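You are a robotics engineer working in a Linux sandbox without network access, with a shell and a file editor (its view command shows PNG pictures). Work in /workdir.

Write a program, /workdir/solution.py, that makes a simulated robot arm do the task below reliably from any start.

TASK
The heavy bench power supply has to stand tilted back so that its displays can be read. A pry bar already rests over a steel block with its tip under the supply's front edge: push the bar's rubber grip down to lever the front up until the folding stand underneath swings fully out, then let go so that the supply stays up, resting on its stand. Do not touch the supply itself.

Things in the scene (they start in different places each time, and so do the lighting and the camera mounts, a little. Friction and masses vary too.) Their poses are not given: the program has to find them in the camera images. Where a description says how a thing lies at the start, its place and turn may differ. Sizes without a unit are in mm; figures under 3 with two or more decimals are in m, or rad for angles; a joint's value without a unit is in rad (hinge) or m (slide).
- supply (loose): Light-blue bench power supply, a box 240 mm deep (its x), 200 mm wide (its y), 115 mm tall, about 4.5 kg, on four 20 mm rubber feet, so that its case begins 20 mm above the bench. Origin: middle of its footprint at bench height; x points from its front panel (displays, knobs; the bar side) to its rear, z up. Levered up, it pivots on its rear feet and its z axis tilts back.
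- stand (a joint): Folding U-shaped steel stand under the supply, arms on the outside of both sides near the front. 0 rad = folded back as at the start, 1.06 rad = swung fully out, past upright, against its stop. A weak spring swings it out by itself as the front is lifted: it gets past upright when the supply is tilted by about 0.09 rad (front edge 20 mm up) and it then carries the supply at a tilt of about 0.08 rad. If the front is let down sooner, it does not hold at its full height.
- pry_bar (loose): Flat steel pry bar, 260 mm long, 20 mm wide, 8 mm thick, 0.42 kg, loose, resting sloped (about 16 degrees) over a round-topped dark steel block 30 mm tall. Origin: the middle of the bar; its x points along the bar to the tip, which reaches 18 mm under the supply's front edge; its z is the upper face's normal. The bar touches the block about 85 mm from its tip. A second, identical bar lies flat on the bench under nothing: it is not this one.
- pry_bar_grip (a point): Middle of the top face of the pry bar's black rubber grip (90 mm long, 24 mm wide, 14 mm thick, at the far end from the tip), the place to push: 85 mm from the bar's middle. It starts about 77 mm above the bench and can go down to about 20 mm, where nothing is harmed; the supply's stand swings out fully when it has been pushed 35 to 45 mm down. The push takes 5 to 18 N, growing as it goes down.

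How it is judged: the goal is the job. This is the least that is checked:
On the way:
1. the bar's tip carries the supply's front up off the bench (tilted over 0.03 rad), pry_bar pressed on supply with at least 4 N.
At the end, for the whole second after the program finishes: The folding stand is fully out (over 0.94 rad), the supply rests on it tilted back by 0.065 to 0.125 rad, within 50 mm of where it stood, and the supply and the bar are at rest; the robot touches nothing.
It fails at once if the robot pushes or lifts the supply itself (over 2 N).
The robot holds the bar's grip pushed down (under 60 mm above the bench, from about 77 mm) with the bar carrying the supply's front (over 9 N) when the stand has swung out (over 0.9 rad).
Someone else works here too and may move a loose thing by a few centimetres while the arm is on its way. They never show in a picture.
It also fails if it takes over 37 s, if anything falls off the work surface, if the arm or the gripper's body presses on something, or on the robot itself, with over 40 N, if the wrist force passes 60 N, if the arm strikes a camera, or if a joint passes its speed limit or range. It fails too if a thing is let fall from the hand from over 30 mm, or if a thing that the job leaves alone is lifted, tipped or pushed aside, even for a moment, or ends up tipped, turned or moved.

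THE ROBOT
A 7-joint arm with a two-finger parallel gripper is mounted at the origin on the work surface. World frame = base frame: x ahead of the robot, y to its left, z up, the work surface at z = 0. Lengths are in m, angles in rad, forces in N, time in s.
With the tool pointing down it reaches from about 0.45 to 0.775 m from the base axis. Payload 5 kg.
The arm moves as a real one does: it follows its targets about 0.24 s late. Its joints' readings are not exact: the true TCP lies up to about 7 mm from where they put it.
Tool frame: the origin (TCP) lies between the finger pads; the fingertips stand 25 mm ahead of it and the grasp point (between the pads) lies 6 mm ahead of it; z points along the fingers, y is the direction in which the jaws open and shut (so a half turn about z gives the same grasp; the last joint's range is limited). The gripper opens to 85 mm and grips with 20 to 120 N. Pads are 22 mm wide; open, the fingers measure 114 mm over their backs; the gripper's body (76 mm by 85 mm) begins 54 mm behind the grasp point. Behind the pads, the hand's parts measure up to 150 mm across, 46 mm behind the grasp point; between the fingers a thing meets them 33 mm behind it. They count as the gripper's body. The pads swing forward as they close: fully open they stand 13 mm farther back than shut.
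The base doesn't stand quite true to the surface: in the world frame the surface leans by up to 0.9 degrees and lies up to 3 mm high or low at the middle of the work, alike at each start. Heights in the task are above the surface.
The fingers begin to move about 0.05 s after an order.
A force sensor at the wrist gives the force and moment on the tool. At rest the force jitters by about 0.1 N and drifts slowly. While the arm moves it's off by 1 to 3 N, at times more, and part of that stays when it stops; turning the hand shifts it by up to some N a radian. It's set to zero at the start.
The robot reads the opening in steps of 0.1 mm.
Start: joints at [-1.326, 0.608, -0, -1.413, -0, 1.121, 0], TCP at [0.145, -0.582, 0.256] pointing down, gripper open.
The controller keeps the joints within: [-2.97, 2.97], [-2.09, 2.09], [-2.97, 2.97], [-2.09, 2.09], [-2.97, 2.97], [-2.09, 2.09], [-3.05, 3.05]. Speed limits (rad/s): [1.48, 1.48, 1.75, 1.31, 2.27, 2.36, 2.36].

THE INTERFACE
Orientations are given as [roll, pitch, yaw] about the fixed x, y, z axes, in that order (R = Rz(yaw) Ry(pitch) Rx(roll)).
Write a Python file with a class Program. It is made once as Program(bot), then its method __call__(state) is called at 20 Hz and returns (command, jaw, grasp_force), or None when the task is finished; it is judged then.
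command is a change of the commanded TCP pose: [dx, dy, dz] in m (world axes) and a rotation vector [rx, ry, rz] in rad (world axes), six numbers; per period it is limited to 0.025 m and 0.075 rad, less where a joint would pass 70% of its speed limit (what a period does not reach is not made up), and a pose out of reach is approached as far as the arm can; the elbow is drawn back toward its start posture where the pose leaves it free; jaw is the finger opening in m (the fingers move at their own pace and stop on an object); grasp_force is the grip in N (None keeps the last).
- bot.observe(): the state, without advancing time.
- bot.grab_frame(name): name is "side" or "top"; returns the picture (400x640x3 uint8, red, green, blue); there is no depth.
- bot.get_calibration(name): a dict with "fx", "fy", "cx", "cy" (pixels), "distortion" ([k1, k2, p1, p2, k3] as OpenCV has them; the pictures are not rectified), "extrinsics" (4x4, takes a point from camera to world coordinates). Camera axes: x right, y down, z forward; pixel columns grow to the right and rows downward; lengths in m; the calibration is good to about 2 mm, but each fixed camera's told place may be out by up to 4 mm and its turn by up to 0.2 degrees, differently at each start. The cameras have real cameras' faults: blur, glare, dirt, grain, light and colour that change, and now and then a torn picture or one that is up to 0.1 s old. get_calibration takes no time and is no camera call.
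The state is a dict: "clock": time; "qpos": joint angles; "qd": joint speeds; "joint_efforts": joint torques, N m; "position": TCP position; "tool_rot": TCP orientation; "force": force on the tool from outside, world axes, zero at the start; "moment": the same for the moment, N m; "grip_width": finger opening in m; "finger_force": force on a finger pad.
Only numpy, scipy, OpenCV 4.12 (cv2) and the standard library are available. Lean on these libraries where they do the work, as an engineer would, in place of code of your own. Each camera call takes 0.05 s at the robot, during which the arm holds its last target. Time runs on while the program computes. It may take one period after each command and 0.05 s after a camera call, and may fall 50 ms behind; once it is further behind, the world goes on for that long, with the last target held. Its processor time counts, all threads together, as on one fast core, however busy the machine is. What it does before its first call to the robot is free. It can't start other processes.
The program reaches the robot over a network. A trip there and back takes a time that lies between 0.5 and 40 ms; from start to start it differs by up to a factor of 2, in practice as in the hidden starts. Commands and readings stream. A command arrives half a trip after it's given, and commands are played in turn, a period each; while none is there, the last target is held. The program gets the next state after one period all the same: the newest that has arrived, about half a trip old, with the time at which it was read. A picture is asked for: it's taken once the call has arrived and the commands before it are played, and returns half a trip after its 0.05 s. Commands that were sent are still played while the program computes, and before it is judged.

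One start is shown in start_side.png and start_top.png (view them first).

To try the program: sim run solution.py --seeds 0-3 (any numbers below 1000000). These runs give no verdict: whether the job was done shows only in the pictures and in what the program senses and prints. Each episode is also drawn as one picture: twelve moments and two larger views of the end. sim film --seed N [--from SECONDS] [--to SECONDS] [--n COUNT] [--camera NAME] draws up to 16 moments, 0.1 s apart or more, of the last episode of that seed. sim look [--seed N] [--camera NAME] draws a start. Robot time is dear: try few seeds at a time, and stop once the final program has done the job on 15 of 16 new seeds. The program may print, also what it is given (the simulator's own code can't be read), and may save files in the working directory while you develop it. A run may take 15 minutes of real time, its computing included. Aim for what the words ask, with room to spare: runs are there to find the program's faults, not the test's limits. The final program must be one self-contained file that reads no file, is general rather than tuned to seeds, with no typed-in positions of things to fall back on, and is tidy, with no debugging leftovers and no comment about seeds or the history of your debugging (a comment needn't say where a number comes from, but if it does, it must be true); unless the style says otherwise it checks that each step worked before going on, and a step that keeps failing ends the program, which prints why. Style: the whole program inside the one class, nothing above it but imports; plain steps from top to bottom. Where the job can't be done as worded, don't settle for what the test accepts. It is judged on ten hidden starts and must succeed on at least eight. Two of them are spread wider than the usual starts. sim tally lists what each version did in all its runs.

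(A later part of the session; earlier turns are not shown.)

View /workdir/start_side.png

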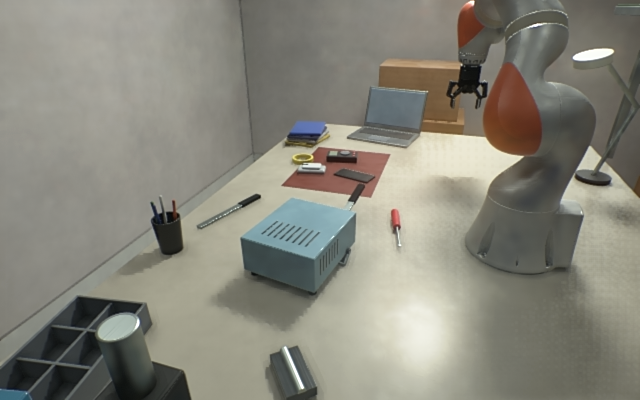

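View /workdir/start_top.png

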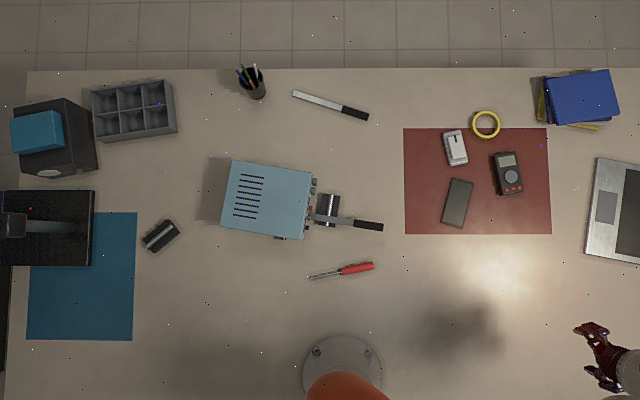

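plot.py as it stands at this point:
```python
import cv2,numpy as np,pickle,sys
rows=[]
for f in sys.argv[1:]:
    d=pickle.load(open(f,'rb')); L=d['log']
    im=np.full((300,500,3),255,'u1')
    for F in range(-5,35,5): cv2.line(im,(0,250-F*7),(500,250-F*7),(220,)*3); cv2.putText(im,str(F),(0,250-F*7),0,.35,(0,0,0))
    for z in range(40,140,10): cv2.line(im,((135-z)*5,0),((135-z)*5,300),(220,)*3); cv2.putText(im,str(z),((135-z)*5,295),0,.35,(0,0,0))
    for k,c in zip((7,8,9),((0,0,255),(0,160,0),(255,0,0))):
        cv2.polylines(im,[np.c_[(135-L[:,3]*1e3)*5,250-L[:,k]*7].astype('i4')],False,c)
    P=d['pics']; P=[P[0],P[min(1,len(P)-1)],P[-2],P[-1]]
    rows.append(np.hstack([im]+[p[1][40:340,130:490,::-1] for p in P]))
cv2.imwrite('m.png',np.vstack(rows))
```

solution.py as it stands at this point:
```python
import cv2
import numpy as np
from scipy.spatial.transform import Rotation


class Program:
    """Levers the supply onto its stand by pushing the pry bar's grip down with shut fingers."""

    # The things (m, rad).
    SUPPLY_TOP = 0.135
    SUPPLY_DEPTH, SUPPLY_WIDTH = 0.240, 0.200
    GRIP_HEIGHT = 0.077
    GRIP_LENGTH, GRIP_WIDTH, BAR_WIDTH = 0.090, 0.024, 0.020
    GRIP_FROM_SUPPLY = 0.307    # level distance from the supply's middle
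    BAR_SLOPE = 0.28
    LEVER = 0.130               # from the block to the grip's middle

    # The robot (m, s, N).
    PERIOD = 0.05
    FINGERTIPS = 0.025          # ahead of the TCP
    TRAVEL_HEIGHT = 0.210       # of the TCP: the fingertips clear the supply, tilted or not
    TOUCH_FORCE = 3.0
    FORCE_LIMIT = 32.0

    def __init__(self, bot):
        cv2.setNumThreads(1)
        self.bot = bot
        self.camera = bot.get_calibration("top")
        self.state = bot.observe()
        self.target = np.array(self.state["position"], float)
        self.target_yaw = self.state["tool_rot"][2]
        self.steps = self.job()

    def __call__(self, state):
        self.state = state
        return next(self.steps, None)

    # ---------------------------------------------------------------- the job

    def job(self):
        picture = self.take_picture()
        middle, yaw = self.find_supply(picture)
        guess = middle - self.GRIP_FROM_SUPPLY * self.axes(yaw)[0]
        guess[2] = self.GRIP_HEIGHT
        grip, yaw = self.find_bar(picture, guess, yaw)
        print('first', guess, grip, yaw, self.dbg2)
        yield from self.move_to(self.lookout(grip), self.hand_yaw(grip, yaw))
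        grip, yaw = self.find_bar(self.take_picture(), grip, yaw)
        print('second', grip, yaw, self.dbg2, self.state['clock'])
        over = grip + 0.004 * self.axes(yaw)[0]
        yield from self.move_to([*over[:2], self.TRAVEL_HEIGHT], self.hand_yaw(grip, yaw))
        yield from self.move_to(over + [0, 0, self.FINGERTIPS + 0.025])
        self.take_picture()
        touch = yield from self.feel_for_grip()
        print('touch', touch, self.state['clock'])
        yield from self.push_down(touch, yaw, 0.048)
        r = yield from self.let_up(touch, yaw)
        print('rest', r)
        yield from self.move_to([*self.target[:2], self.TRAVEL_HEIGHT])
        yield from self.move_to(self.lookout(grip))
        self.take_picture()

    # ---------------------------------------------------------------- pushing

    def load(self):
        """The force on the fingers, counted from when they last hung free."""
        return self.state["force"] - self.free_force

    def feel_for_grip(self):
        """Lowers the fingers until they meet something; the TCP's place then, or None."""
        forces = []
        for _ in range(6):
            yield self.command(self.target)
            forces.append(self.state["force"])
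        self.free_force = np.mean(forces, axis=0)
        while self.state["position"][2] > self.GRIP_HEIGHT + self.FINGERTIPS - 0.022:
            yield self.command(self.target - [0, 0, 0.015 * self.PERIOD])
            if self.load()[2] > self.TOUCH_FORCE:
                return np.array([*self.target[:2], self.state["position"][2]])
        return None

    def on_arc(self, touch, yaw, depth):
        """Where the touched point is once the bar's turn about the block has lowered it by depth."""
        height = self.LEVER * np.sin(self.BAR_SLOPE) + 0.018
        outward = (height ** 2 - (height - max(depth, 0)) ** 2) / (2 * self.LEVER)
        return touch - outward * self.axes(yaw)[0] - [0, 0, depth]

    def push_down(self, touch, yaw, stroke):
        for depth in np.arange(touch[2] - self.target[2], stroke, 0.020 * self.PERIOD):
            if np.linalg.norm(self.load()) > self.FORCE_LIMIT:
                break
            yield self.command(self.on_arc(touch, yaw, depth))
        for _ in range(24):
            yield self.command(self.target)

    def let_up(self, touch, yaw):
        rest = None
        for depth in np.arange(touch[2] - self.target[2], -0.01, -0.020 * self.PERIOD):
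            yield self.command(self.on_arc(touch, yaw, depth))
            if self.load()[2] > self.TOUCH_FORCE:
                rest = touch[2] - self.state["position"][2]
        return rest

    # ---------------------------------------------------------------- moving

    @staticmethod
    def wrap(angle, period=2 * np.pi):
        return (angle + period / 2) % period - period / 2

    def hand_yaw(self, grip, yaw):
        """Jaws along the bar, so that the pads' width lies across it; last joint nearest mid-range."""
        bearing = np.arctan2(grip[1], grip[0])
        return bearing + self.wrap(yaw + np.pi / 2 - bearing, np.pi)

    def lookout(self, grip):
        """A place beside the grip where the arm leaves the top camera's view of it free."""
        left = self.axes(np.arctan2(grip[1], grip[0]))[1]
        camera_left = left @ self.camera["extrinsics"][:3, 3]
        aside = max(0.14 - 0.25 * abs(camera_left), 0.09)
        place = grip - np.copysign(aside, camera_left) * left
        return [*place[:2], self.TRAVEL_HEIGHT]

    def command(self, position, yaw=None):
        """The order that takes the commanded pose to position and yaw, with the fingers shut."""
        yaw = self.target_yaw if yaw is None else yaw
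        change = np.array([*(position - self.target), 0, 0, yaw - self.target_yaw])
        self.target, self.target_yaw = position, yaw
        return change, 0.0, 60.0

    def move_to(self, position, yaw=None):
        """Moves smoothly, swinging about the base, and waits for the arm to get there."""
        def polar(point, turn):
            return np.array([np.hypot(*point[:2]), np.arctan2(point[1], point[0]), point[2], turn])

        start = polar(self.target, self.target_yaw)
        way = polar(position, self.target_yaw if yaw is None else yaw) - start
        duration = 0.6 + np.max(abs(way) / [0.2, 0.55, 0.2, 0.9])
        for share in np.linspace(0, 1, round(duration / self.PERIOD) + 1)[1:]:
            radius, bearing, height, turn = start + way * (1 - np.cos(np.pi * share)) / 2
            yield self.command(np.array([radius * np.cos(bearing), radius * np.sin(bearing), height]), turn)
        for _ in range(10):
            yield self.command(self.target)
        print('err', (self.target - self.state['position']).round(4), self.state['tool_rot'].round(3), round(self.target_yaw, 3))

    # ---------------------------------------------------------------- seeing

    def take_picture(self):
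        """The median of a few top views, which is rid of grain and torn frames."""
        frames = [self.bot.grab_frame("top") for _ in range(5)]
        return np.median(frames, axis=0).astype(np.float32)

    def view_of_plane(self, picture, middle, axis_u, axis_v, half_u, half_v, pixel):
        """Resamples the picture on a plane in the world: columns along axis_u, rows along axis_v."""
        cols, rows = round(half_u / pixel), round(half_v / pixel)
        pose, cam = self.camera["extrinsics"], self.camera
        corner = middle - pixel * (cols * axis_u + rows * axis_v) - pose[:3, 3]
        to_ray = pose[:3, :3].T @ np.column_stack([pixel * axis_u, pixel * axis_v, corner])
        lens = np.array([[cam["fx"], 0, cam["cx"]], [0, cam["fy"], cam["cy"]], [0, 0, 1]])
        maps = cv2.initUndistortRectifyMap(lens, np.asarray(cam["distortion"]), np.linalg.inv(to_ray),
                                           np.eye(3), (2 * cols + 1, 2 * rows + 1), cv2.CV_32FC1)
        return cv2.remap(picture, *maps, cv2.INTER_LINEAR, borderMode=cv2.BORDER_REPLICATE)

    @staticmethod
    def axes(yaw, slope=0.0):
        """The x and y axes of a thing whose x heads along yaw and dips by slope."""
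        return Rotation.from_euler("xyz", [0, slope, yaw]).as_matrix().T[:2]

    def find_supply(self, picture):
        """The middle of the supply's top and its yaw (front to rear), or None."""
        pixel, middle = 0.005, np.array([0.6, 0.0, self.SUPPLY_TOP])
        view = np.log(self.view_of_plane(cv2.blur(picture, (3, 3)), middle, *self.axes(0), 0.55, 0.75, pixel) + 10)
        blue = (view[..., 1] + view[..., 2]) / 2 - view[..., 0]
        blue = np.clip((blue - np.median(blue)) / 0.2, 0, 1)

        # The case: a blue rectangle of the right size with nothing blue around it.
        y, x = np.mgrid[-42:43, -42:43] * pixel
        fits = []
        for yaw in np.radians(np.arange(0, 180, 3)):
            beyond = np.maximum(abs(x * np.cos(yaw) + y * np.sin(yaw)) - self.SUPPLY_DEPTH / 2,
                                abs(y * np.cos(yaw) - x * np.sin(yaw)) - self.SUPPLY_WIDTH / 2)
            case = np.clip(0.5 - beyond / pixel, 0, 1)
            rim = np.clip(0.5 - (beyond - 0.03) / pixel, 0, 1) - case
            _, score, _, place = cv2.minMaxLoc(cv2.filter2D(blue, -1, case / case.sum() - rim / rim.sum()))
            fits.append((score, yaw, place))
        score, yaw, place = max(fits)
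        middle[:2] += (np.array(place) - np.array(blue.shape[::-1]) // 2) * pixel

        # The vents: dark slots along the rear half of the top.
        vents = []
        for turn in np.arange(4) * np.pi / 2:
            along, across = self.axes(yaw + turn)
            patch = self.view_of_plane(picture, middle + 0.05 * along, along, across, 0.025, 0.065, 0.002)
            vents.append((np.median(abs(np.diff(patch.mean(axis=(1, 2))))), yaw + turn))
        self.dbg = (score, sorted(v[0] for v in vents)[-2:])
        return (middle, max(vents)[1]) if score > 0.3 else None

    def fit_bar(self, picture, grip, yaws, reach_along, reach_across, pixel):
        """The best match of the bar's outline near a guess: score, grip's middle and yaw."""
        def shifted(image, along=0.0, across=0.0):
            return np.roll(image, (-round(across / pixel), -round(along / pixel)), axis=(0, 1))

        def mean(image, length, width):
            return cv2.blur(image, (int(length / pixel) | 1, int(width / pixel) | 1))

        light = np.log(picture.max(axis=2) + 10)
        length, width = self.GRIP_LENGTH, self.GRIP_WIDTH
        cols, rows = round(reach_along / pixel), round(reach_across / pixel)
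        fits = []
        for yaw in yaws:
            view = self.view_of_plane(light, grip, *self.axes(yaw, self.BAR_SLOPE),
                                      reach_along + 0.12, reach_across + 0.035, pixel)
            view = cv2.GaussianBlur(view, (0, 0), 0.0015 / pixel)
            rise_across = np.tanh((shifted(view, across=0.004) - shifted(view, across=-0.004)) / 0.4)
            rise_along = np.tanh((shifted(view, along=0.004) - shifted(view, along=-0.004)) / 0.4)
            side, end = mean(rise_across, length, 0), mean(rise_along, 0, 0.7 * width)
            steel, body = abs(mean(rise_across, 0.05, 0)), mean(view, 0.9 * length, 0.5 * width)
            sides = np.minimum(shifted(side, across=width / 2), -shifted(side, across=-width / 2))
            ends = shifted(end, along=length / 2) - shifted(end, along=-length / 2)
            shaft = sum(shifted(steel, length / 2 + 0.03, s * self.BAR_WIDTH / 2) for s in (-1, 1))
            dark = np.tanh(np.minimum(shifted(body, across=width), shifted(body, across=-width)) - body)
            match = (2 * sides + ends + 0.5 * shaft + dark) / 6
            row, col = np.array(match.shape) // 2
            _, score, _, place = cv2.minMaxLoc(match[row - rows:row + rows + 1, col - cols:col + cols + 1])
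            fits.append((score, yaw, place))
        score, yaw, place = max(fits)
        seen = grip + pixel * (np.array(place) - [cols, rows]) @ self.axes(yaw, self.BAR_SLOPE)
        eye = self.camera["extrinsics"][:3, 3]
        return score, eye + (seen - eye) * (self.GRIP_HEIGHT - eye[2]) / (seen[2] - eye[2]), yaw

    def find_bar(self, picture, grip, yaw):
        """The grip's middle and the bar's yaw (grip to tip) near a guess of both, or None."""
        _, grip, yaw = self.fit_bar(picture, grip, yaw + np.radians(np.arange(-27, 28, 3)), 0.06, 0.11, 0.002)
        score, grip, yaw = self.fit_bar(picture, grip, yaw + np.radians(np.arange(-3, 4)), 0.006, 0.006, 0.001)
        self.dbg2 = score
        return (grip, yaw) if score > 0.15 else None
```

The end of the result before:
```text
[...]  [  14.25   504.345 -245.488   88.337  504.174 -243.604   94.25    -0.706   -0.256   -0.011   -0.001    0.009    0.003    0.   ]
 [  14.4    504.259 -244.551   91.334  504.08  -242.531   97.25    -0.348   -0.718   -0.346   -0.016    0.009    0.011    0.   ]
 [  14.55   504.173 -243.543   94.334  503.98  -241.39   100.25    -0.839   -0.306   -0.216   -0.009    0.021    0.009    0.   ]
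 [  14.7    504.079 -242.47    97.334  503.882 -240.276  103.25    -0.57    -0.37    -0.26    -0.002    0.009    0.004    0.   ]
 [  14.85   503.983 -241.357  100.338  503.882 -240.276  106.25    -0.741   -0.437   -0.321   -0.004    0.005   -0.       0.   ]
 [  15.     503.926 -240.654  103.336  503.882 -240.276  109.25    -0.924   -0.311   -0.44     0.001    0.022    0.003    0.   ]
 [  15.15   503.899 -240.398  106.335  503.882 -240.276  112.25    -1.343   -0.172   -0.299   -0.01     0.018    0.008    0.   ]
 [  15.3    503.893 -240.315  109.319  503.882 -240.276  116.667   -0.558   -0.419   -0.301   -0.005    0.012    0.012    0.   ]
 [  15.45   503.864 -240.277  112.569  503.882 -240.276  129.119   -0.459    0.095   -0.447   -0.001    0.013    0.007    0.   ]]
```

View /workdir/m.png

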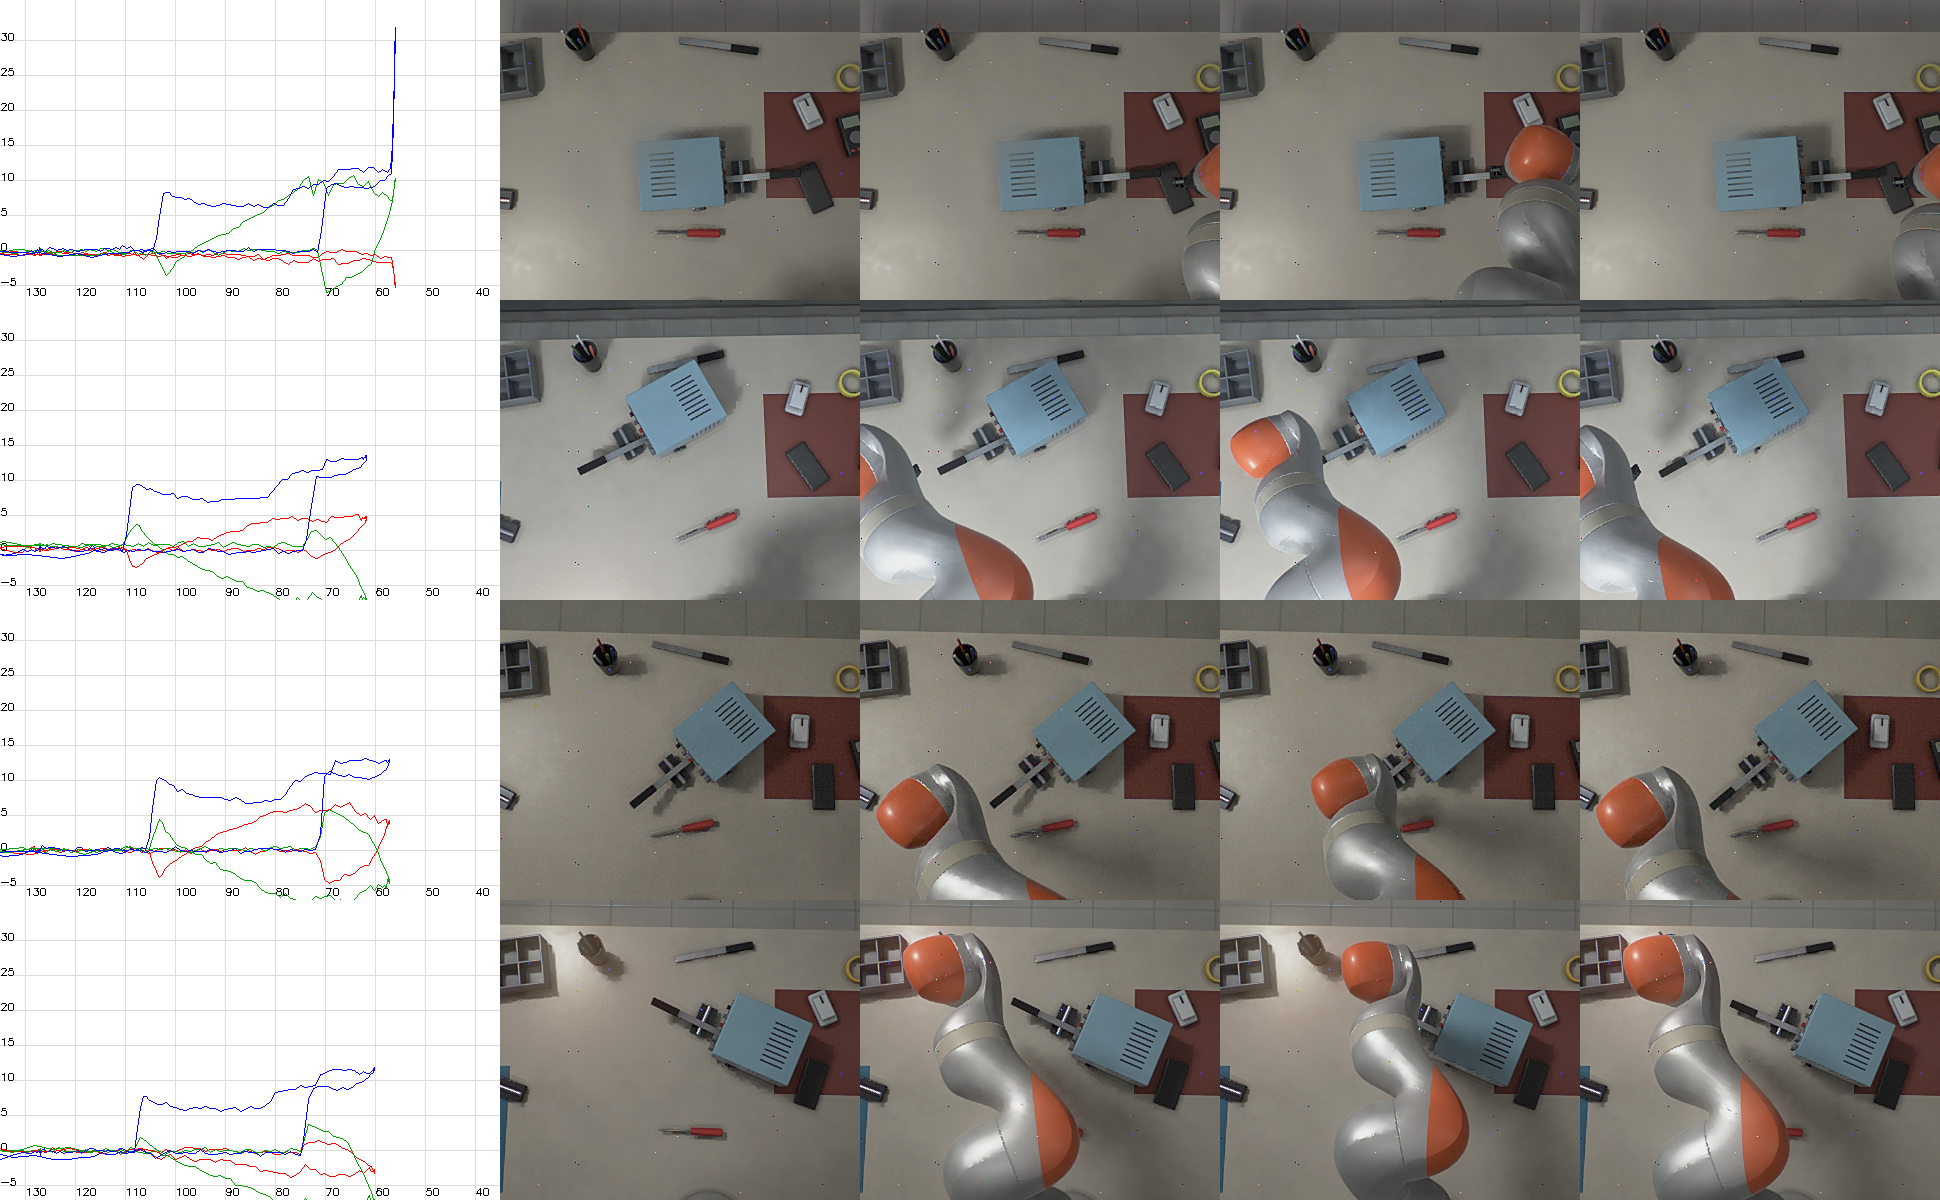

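```bash
cd /workdir; python3 - <<'E'
s=open('solution.py').read()
a=s.index('    # The robot (m'); b=s.index('    # ---------------------------------------------------------------- seeing')
new='''    # The robot and the push (m, s, N).
    PERIOD = 0.05
    FINGERTIPS = 0.025          # ahead of the TCP
    TRAVEL_HEIGHT = 0.210       # of the TCP: the fingertips clear the supply, tilted or not
    STROKES = (0.046, 0.053)    # the second only if the first leaves the stand short
    TOUCH_FORCE = 3.0
    FORCE_LIMIT = 28.0
    TIME_LIMIT = 37.0

    def __init__(self, bot):
        cv2.setNumThreads(1)
        self.bot = bot
        self.camera = bot.get_calibration("top")
        self.state = bot.observe()
        self.target = np.array(self.state["position"], float)
        self.target_yaw = self.state["tool_rot"][2]
        self.free_force = np.zeros(3)
        self.steps = self.job()

    def __call__(self, state):
        self.state = state
        return next(self.steps, None)

    # ---------------------------------------------------------------- the job

    def job(self):
        """Yields one command a period. A step that cannot succeed raises RuntimeError."""
        try:
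            grip, yaw = self.locate_grip()
            touch, yaw = yield from self.put_fingers_on_grip(grip, yaw)
            yield from self.lever_onto_stand(touch, yaw)
            print("Done: the supply rests on its stand.")
        except RuntimeError as reason:
            print(f"Stopped: {reason}.")
        yield from self.glide([*self.target[:2], self.TRAVEL_HEIGHT], self.target_yaw)

    def locate_grip(self):
        """Step 1: finds the supply, then the bar in front of it."""
        for _ in range(4):
            picture = self.take_picture()
            supply = self.find_supply(picture)
            if supply is None:
                continue
            middle, yaw = supply
            guess = middle - self.GRIP_FROM_SUPPLY * self.axes(yaw)[0]
            bar = self.find_bar(picture, np.array([*guess[:2], self.GRIP_HEIGHT]), yaw)
            if bar is not None:
                return bar
        raise RuntimeError("the top camera shows no supply with a bar under its front")

    def put_fingers_on_grip(self, grip, yaw):
        """Step 2: goes near, looks again in case things were moved, and comes down on the grip."""
        while self.state["clock"] < self.TIME_LIMIT - 18:
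            yield from self.move_to(self.lookout(grip), self.hand_yaw(grip, yaw))
            bar = self.find_bar(self.take_picture(), grip, yaw)
            grip, yaw = bar or self.locate_grip()

            # The fingertips meet the sloping grip with their outer edge.
            aim = grip + 0.004 * self.axes(yaw)[0] + [0, 0, self.FINGERTIPS]
            yield from self.glide([*aim[:2], self.TRAVEL_HEIGHT], self.target_yaw)
            yield from self.move_to(aim + [0, 0, 0.022], self.target_yaw)
            touch = yield from self.feel_down_to(aim[2] - 0.018)
            if touch is not None:
                return touch, yaw
            yield from self.glide([*aim[:2], self.TRAVEL_HEIGHT], self.target_yaw)
        raise RuntimeError("the fingers keep missing the grip")

    def lever_onto_stand(self, touch, yaw):
        """Step 3: pushes the grip down, lets it up, and feels whether the stand took the weight."""
        for stroke in self.STROKES:
            pushed = yield from self.push_down(touch, yaw, stroke)
            unloaded = yield from self.let_up(touch, yaw)
            # A stand that is past upright lets the supply sink a little, and then carries it.
            if 0.022 < unloaded < pushed - 0.004:
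                return
            if self.state["clock"] > self.TIME_LIMIT - 10:
                break
        raise RuntimeError(f"the stand does not seem to hold: the grip went {1000 * pushed:.0f} mm down "
                           f"and came free {1000 * unloaded:.0f} mm down")

    # ---------------------------------------------------------------- pushing

    def load(self):
        """The force on the fingers, counted from when they last hung free."""
        return self.state["force"] - self.free_force

    def feel_down_to(self, lowest):
        """Lowers the fingers until they meet something; the TCP's place then, or None."""
        forces = []
        for _ in range(5):
            yield self.command(self.target)
            forces.append(self.state["force"])
        self.free_force = np.mean(forces, axis=0)
        while self.state["position"][2] > lowest and self.target[2] > lowest - 0.01:
            yield self.command(self.target - [0, 0, 0.015 * self.PERIOD])
            if self.load()[2] > self.TOUCH_FORCE:
                return np.array([*self.target[:2], self.state["position"][2]])
        return None

    def on_arc(self, touch, yaw, depth):
        """Where the touched point is once the bar's turn about the block has lowered it by depth."""
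        height = self.LEVER * np.sin(self.BAR_SLOPE) + 0.004
        outward = (height ** 2 - (height - max(depth, 0)) ** 2) / (2 * self.LEVER)
        return touch - outward * self.axes(yaw)[0] - [0, 0, depth]

    def push_down(self, touch, yaw, stroke):
        """Pushes by stroke, or until the grip lands on something, and holds; the depth reached."""
        depth, pushes = touch[2] - self.target[2], []
        while depth < stroke:
            depth += np.interp(depth, [0.032, 0.042], [0.022, 0.006]) * self.PERIOD
            yield self.command(self.on_arc(touch, yaw, depth))
            reached = touch[2] - self.state["position"][2]
            pushes.append(self.load()[2])
            landed = reached > 0.038 and pushes[-1] > np.median(pushes[-10:]) + 5
            if landed or np.linalg.norm(self.load()) > self.FORCE_LIMIT:
                yield self.command(self.on_arc(touch, yaw, reached - 0.001))
                break
        yield from self.hold(1.2)
        return touch[2] - self.state["position"][2]

    def let_up(self, touch, yaw):
        """Raises the fingers off the grip; the depth at which it last pressed on them."""
        unloaded = touch[2] - self.state["position"][2]
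        for depth in np.arange(touch[2] - self.target[2], -0.008, -0.020 * self.PERIOD):
            yield self.command(self.on_arc(touch, yaw, depth))
            if self.load()[2] > self.TOUCH_FORCE:
                unloaded = touch[2] - self.state["position"][2]
        return unloaded

    # ---------------------------------------------------------------- moving

    @staticmethod
    def hand_yaw(grip, yaw):
        """Jaws along the bar, so that the pads' width lies across it; last joint nearest mid-range."""
        bearing = np.arctan2(grip[1], grip[0])
        return bearing + (yaw - bearing) % np.pi - np.pi / 2

    def lookout(self, grip):
        """A place beside the grip where the arm leaves the top camera's view of it free."""
        radius, bearing = np.clip(np.hypot(*grip[:2]), 0.47, 0.74), np.arctan2(grip[1], grip[0])
        camera_left = self.axes(bearing)[1] @ self.camera["extrinsics"][:3, 3]
        aside = max(0.18 - 0.35 * abs(camera_left), 0.11)
        place = radius * self.axes(bearing - np.copysign(aside / radius, camera_left))[0]
        return np.array([*place[:2], self.TRAVEL_HEIGHT])

    def command(self, position, yaw=None):
        """The order that takes the commanded pose to position and yaw, with the fingers shut."""
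        yaw = self.target_yaw if yaw is None else yaw
        change = np.array([*(position - self.target), 0, 0, yaw - self.target_yaw])
        self.target, self.target_yaw = position, yaw
        return change, 0.0, 60.0

    def hold(self, seconds):
        """Keeps the commanded pose."""
        for _ in range(round(seconds / self.PERIOD)):
            yield self.command(self.target)

    def glide(self, position, yaw):
        """Leads the commanded pose smoothly to position and yaw, swinging about the base."""
        def polar(point, turn):
            return np.array([np.hypot(*point[:2]), np.arctan2(point[1], point[0]), point[2], turn])

        start = polar(self.target, self.target_yaw)
        way = polar(position, yaw) - start
        duration = 0.5 + np.max(abs(way) / [0.2, 0.6, 0.2, 1.0])
        for share in np.linspace(0, 1, round(duration / self.PERIOD) + 1)[1:]:
            radius, bearing, height, turn = start + way * (1 - np.cos(np.pi * share)) / 2
            yield self.command(np.array([radius * np.cos(bearing), radius * np.sin(bearing), height]), turn)

    def move_to(self, position, yaw):
        """Glides to a pose, lets the arm settle and checks that it got there."""
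        for _ in range(2):
            yield from self.glide(position, yaw)
            yield from self.hold(0.5)
            if np.linalg.norm(self.state["position"] - position) < 0.004:
                return
            self.target = np.array(self.state["position"], float)
        raise RuntimeError(f"the arm cannot reach {np.round(position, 3)}")

'''
s=s[:a]+new+s[b:]
s=s.replace("        self.dbg = (score, sorted(v[0] for v in vents)[-2:])\n","").replace("        self.dbg2 = score\n","")
s=s.replace("""round(reach_across / pixel)
        fits = []""","""round(reach_across / pixel)
        # Of two equally good matches the nearer one wins, which keeps the spare bar out.
        remoteness = 30 * ((np.mgrid[-rows:rows + 1, -cols:cols + 1] * pixel) ** 2).sum(axis=0)
        fits = []""")
s=s.replace("""            _, score, _, place = cv2.minMaxLoc(match[row - rows:row + rows + 1, col - cols:col + cols + 1])
""","""            match = match[row - rows:row + rows + 1, col - cols:col + cols + 1]
            _, score, _, place = cv2.minMaxLoc(match - remoteness)
""")
s=s.replace("np.arange(-27, 28, 3)), 0.06, 0.11,","np.arange(-21, 22, 3)), 0.06, 0.08,").replace("score > 0.15","score > 0.25")
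open('solution.py','w').write(s)
w=open('wrap.txt').read()
w+='''    def fit_bar(s,*a):
        r=super().fit_bar(*a)
        if a[-1]<.0015: print('t %.1f bar %.2f'%(s.state['clock'],r[0]),r[1][:2].round(4),round(r[2],2),'r %.3f'%np.hypot(*r[1][:2]))
        return r
    def feel_down_to(s,z):
        s.pics.append((s.state['clock'],s.bot.grab_frame('top')))
        r=yield from super().feel_down_to(z); print('touch',r); return r
    def push_down(s,*a):
        r=yield from super().push_down(*a); print('pushed %.4f'%r); return r
    def let_up(s,*a):
        r=yield from super().let_up(*a); print('unloaded %.4f'%r); s.pics.append((s.state['clock'],s.bot.grab_frame('top'))); return r
'''
open('wrap.txt','w').write(w)
E
cat solution.py wrap.txt > dev.py; for s in 0 30 46 72 60 12; do sim run dev.py --seeds $s; done | tee out.txt; python3 plot.py $(grep -o 'data/r.*pkl' out.txt)
```

View /workdir/m.png

```text
seed 0: ran (16.59 s, 0.21 s of it while the program computed)
  peaks (forces smoothed over 0.04 s; joint_speed as a share of its limit): {'wrist_N': 14.28, 'joint_speed': 0.25}
  printed:
    data/r1799217169076.pkl
    t 0.0 bar 0.66 [ 0.5042 -0.2443] 1.64 r 0.560
    t 2.9 bar 0.65 [ 0.5042 -0.2443] 1.66 r 0.560
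    touch [ 0.5038825  -0.24027583  0.10301778]
    pushed 0.0456
    unloaded 0.0327
    Done: the supply rests on its stand.
seed 0 drawn, picture: /workdir/pics/film_7_0.png
1 run
seed 30: ran (18.53 s, 0.18 s of it while the program computed)
  peaks (forces smoothed over 0.04 s; joint_speed as a share of its limit): {'wrist_N': 12.89, 'joint_speed': 0.43}
  printed:
    data/r1799217189694.pkl
    t 0.0 bar 0.89 [0.3752 0.1821] 5.78 r 0.417
    t 4.9 bar 0.89 [0.3757 0.183 ] 5.76 r 0.418
    touch [0.37913453 0.18098083 0.10433039]
    pushed 0.0460
    unloaded 0.0347
    Done: the supply rests on its stand.
seed 30 drawn, picture: /workdir/pics/film_8_30.png
1 run
seed 46: ran (16.34 s, 0.19 s of it while the program computed)
  peaks (forces smoothed over 0.04 s; joint_speed as a share of its limit): {'wrist_N': 17.54, 'joint_speed': 0.29}
  printed:
    data/r1799217209582.pkl
    t 0.0 bar 0.77 [ 0.4898 -0.281 ] 1.31 r 0.565
    t 2.6 bar 0.88 [ 0.4898 -0.281 ] 1.33 r 0.565
    touch [ 0.49073321 -0.27711145  0.10226681]
    pushed 0.0456
    unloaded 0.0317
    Done: the supply rests on its stand.
seed 46 drawn, picture: /workdir/pics/film_9_46.png
1 run
seed 72: ran (19.09 s, 0.21 s of it while the program computed)
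  peaks (forces smoothed over 0.04 s; joint_speed as a share of its limit): {'wrist_N': 13.51, 'joint_speed': 0.49}
  printed:
    data/r1799217228858.pkl
    t 0.0 bar 0.42 [0.617  0.2588] 5.08 r 0.669
    t 5.8 bar 0.65 [0.617  0.2588] 5.08 r 0.669
    touch [0.6184377  0.25505712 0.1074985 ]
    pushed 0.0456
    unloaded 0.0336
    Done: the supply rests on its stand.
seed 72 drawn, picture: /workdir/pics/film_10_72.png
1 run
seed 60: ran (17.35 s, 0.19 s of it while the program computed)
  peaks (forces smoothed over 0.04 s; joint_speed as a share of its limit): {'wrist_N': 17.76, 'joint_speed': 0.34}
  printed:
    data/r1799217250272.pkl
    t 0.0 bar 0.82 [ 0.7152 -0.0312] 2.6 r 0.716
    t 3.9 bar 0.82 [ 0.7152 -0.0312] 2.6 r 0.716
    touch [ 0.71181828 -0.0291481   0.10681216]
    pushed 0.0450
    unloaded 0.0333
    Done: the supply rests on its stand.
seed 60 drawn, picture: /workdir/pics/film_11_60.png
1 run
seed 12: ran (19.1 s, 0.2 s of it while the program computed)
  peaks (forces smoothed over 0.04 s; joint_speed as a share of its limit): {'wrist_N': 18.0, 'joint_speed': 0.47}
  printed:
    data/r1799217270354.pkl
    t 0.0 bar 0.84 [0.6705 0.1853] 3.02 r 0.696
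    t 5.6 bar 0.83 [0.6705 0.1853] 3.02 r 0.696
    touch [0.66653386 0.18579336 0.10605426]
    pushed 0.0450
    unloaded 0.0323
    Done: the supply rests on its stand.
seed 12 drawn, picture: /workdir/pics/film_12_12.png
1 run
```

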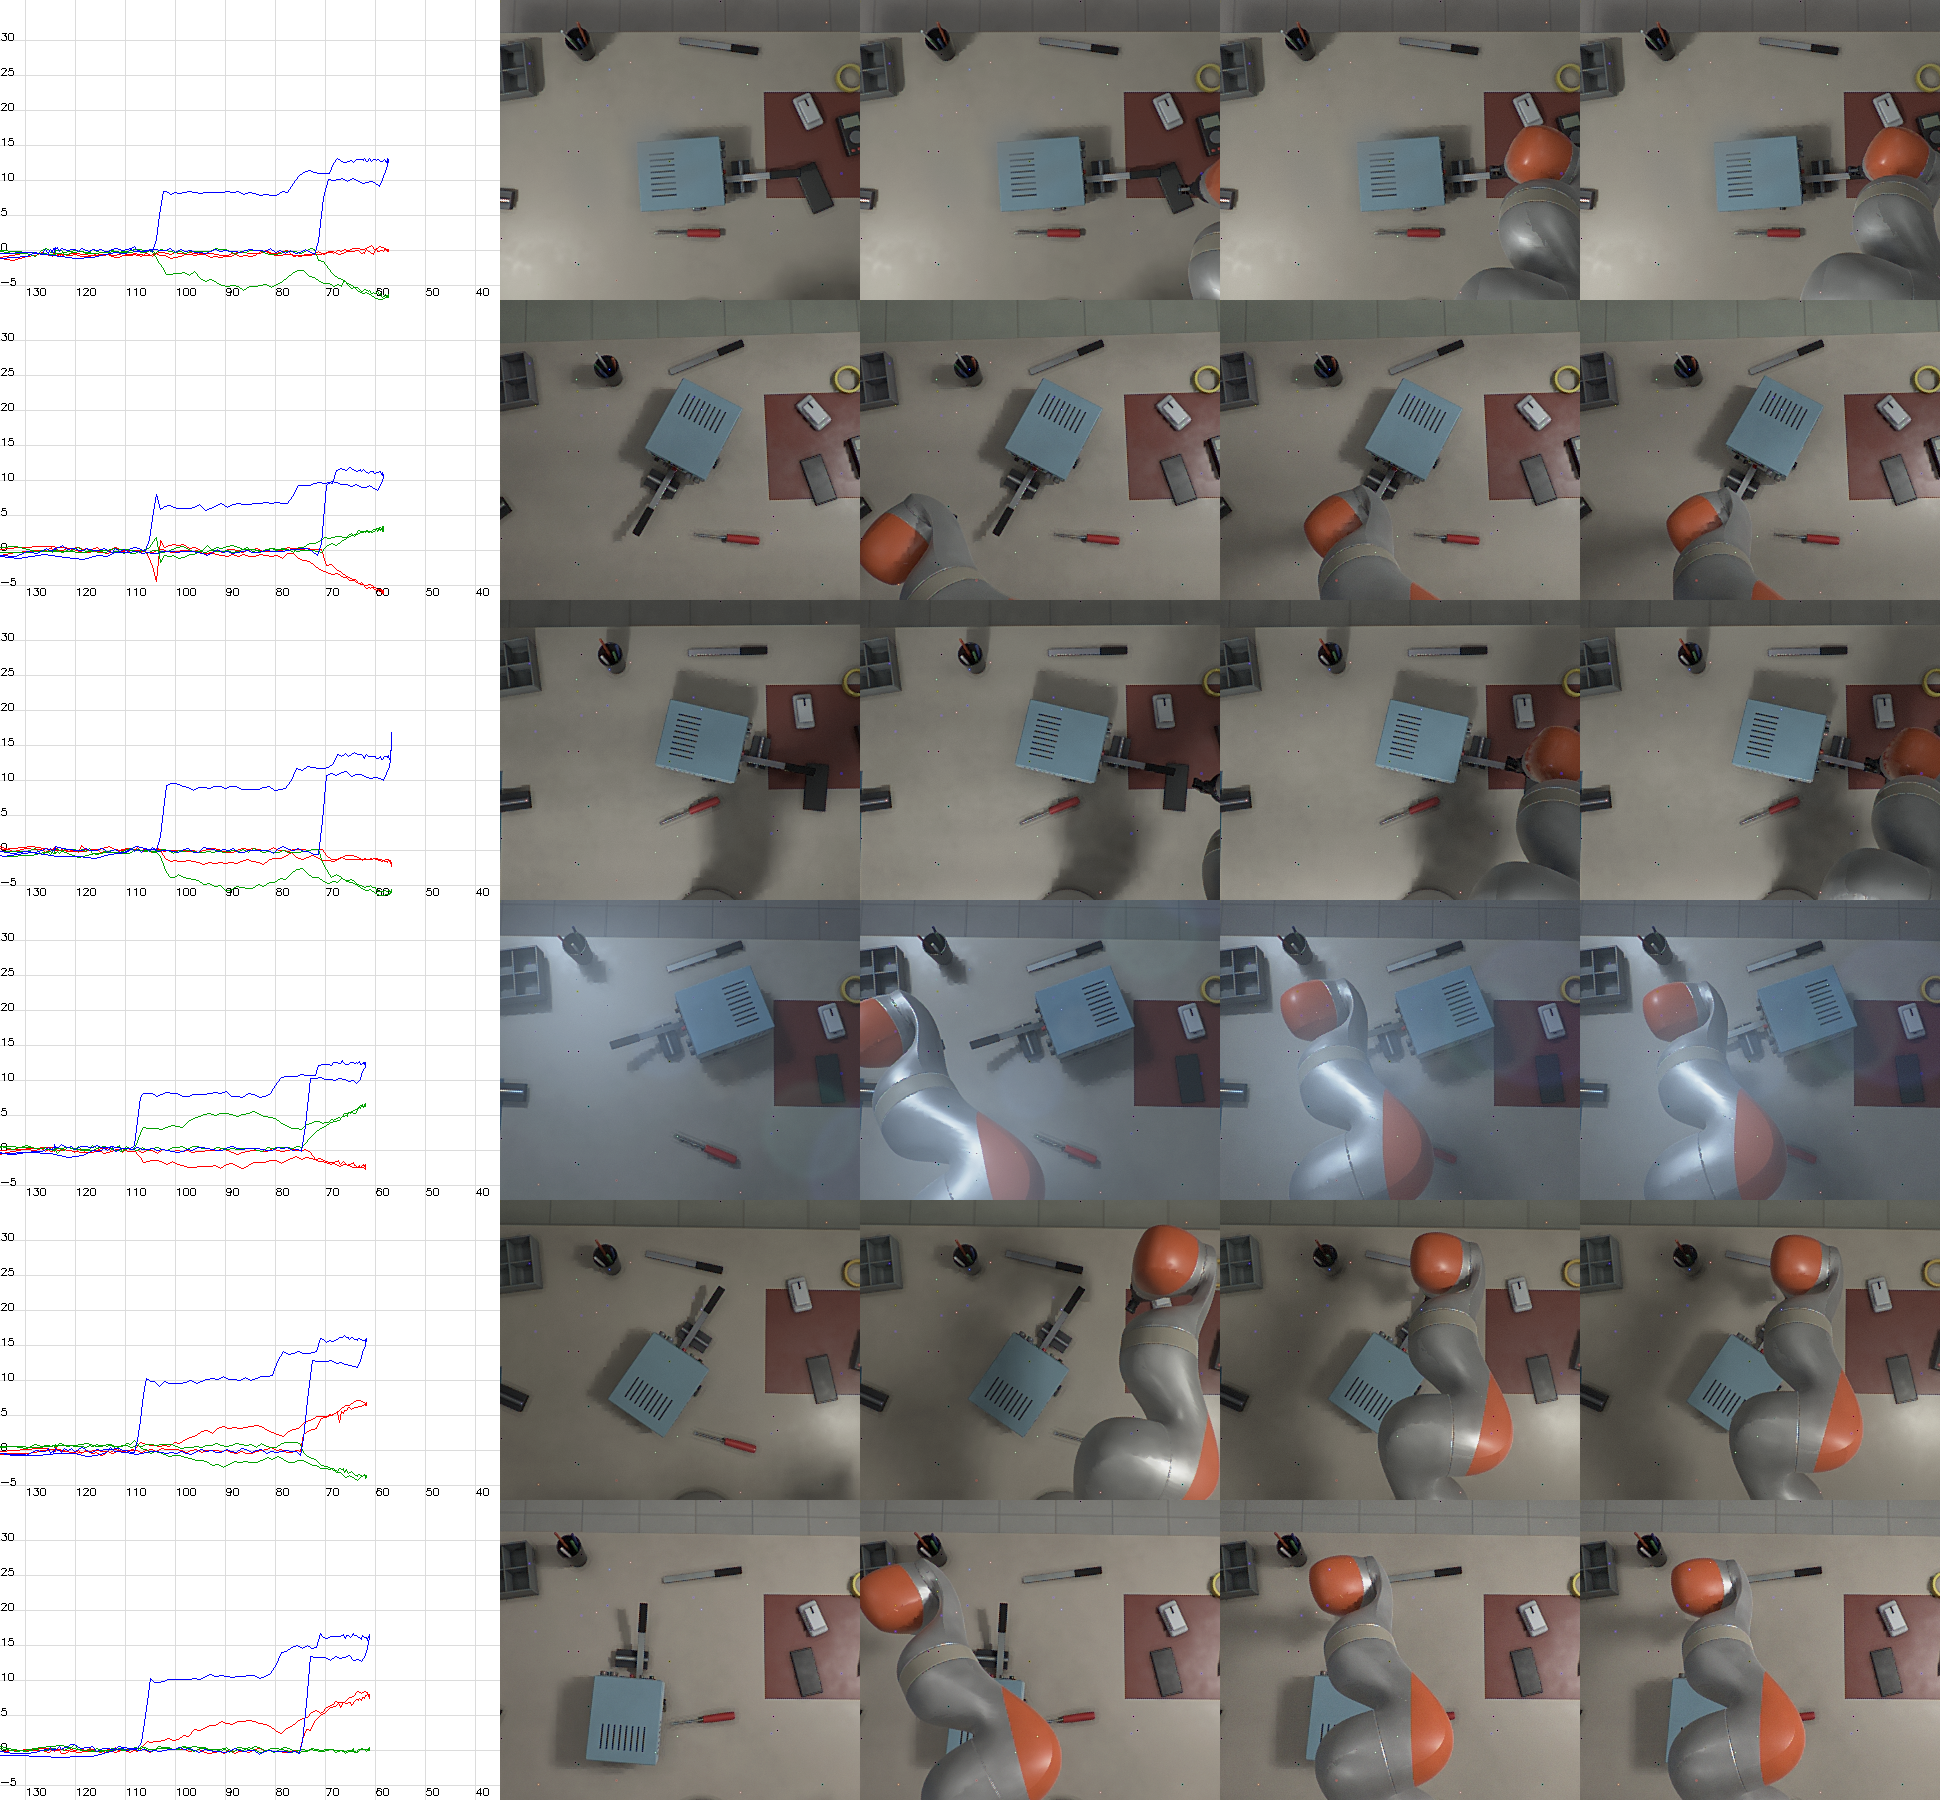

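```bash
cd /workdir; cat > chk.py <<'E'
import pickle,sys,numpy as np
np.set_printoptions(suppress=True,precision=3,linewidth=160)
for f in sys.argv[1:]:
    L=pickle.load(open(f,'rb'))['log']
    on=np.where(L[:,9]>4.5)[0]; i=on[0]
    F=L[on,7:10]-L[i-20:i-5,7:10].mean(0); M=L[on,10:13]-L[i-20:i-5,10:13].mean(0)
    print(f,'qmax',abs(L[:,14:]).max(0),'Fz max %.1f'%F[:,2].max(),'Fxy max %.1f'%np.hypot(F[:,0],F[:,1]).max(),'Mz %.3f'%abs(M[:,2]).max(),'gaps',(np.diff(on)>1).sum())
E
python3 chk.py data/r*.pkl; sim film --seed 60 --from 8 --to 15 --n 8 --camera side
```

View /workdir/pics/film_12_12.png

```text
data/r1799216756613.pkl qmax [1.326 0.704 0.403 1.927 0.228 1.121 0.323] Fz max 13.1 Fxy max 10.5 Mz 0.024 gaps 0
data/r1799216756617.pkl qmax [1.326 0.948 0.29  1.413 0.22  1.121 0.362] Fz max 13.4 Fxy max 10.1 Mz 0.019 gaps 0
data/r1799216756693.pkl qmax [1.326 1.089 0.17  1.413 0.14  1.247 0.796] Fz max 12.0 Fxy max 9.8 Mz 0.024 gaps 0
data/r1799216756760.pkl qmax [1.326 0.838 0.267 1.644 0.181 1.121 0.702] Fz max 31.6 Fxy max 11.4 Mz 0.021 gaps 0
data/r1799217169076.pkl qmax [1.326 0.831 0.275 1.644 0.184 1.121 0.604] Fz max 13.1 Fxy max 7.0 Mz 0.019 gaps 0
data/r1799217189694.pkl qmax [1.326 0.641 0.478 2.075 0.263 1.121 0.598] Fz max 11.8 Fxy max 7.2 Mz 0.014 gaps 0
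data/r1799217209582.pkl qmax [1.326 0.838 0.225 1.626 0.151 1.121 0.359] Fz max 16.9 Fxy max 6.6 Mz 0.018 gaps 0
data/r1799217228858.pkl qmax [1.326 1.008 0.281 1.413 0.219 1.15  0.348] Fz max 12.4 Fxy max 6.7 Mz 0.024 gaps 0
data/r1799217250272.pkl qmax [1.326 1.114 0.337 1.413 0.282 1.263 1.206] Fz max 16.3 Fxy max 8.9 Mz 0.017 gaps 0
data/r1799217270354.pkl qmax [1.326 1.069 0.397 1.413 0.32  1.209 1.177] Fz max 16.5 Fxy max 8.4 Mz 0.018 gaps 0
picture: /workdir/pics/part_0_60.png
```

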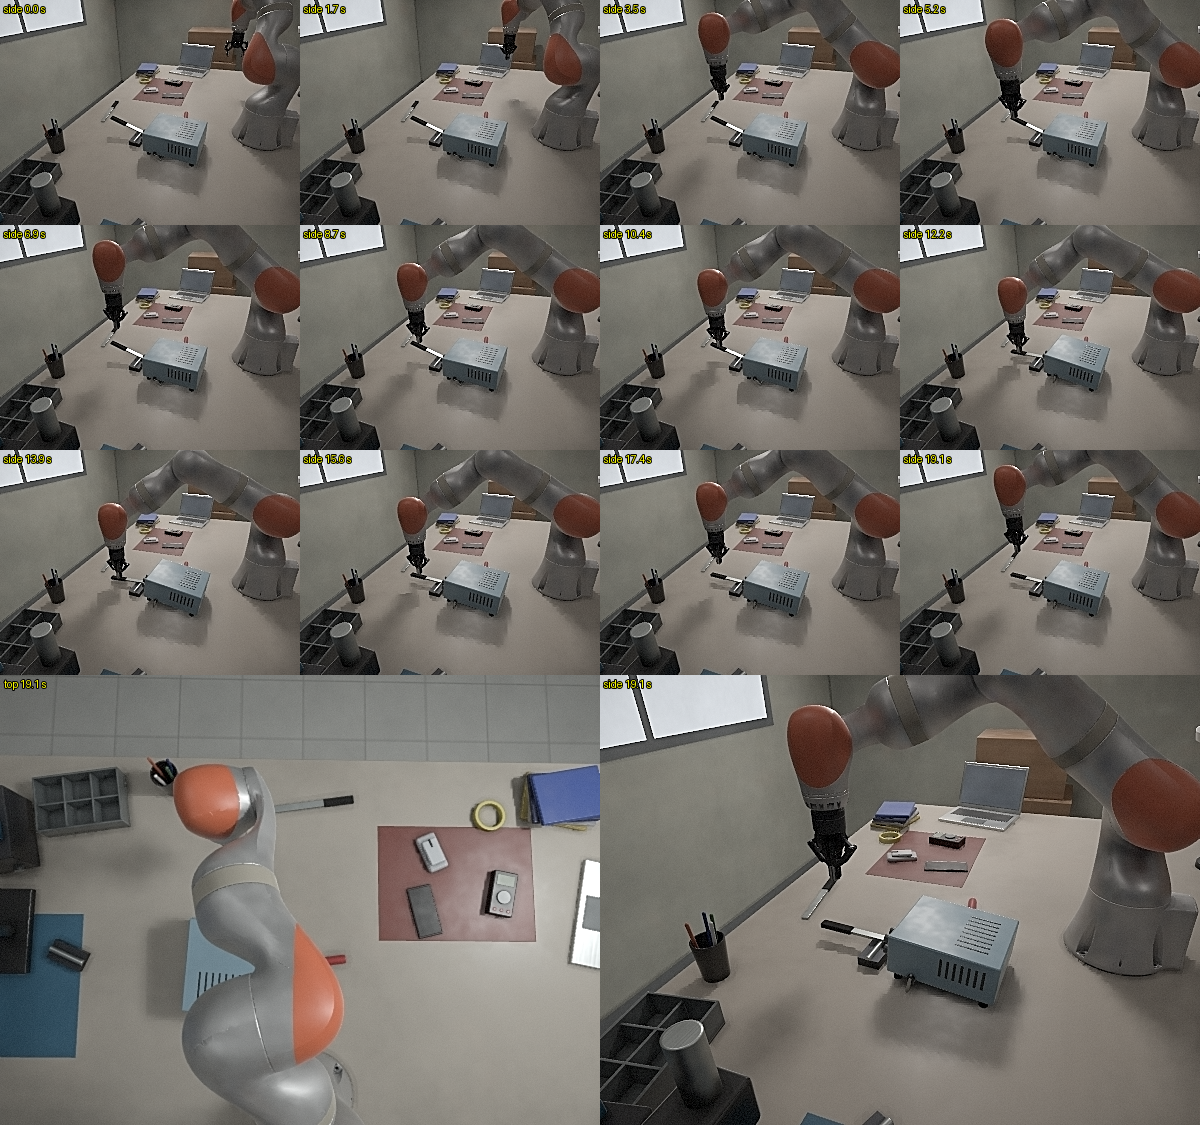

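```bash
cd /workdir; python3 - <<'E'
s=open('solution.py').read()
s=s.replace("np.sin(self.BAR_SLOPE) + 0.004","np.sin(self.BAR_SLOPE) + 0.010   # above the block's top")
s=s.replace("TIME_LIMIT - 10","TIME_LIMIT - 12")
s=s.replace("""    TRAVEL_HEIGHT =""","""    WRIST = 0.275               # behind the TCP
    WRIST_NEAREST = 0.428       # to the base axis: nearer, the elbow comes to its limit
    TRAVEL_HEIGHT =""",1)
s=s.replace('''    def command(self, position, yaw=None):''','''    def hand_rotation(self, position, yaw):
        """The hand points down; close to the base it leans a little to keep the wrist far enough out."""
        lean = max(self.WRIST_NEAREST - np.hypot(*position[:2]), 0) / self.WRIST
        left = self.axes(np.arctan2(position[1], position[0]))[1]
        return Rotation.from_rotvec(lean * left) * Rotation.from_euler("xyz", [np.pi, 0, yaw])

    def command(self, position, yaw=None):''')
s=s.replace("""        change = np.array([*(position - self.target), 0, 0, yaw - self.target_yaw])
""","""        turn = self.hand_rotation(position, yaw) * self.hand_rotation(self.target, self.target_yaw).inv()
        change = np.concatenate([position - self.target, turn.as_rotvec()])
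""")
open('solution.py','w').write(s)
E
cat solution.py wrap.txt > fault.py; cat >> fault.py <<'E'
    STROKES=(0.026,0.053)
    n=0
    def find_bar(s,*a):
        g,y=super().find_bar(*a); s.n+=1
        if s.n==1: g=g+[.025,-.03,0]
        if s.n==2: g=g+.04*s.axes(y)[1]
        return g,y
E
for s in 30 4; do sim run fault.py --seeds $s; done | tee out.txt; python3 plot.py $(grep -o 'data/r.*pkl' out.txt); python3 chk.py $(grep -o 'data/r.*pkl' out.txt)
```

View /workdir/m.png

```text
seed 30: ran (32.93 s, 0.2 s of it while the program computed)
  peaks (forces smoothed over 0.04 s; joint_speed as a share of its limit): {'wrist_N': 10.78, 'joint_speed': 0.43}
  printed:
    data/r1799217322055.pkl
    t 0.0 bar 0.89 [0.3752 0.1821] 5.78 r 0.417
    t 4.8 bar 0.89 [0.3756 0.1831] 5.76 r 0.418
    touch None
    t 13.2 bar 0.90 [0.3756 0.1831] 5.76 r 0.418
    touch [0.37905425 0.18106093 0.10433641]
    pushed 0.0265
    unloaded 0.0014
    pushed 0.0528
    unloaded 0.0347
    Done: the supply rests on its stand.
seed 30 drawn, picture: /workdir/pics/film_13_30.png
1 run
seed 4: ran (31.96 s, 0.18 s of it while the program computed)
  peaks (forces smoothed over 0.04 s; joint_speed as a share of its limit): {'wrist_N': 32.27, 'joint_speed': 0.37}
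  printed:
    data/r1799217355151.pkl
    t 0.0 bar 0.81 [0.6385 0.0266] 2.27 r 0.639
    t 3.5 bar 0.84 [0.6394 0.0259] 2.27 r 0.640
    touch None
    t 12.1 bar 0.85 [0.6387 0.0266] 2.27 r 0.639
    touch [0.63612608 0.02970183 0.10447802]
    pushed 0.0264
    unloaded 0.0005
    pushed 0.0520
    unloaded 0.0315
    Done: the supply rests on its stand.
seed 4 drawn, picture: /workdir/pics/film_14_4.png
1 run
data/r1799217322055.pkl qmax [1.326 0.671 0.475 2.044 0.262 1.121 0.6  ] Fz max 11.0 Fxy max 5.0 Mz 0.036 gaps 2
data/r1799217355151.pkl qmax [1.326 0.971 0.333 1.478 0.262 1.153 0.979] Fz max 32.0 Fxy max 5.5 Mz 0.028 gaps 1
```

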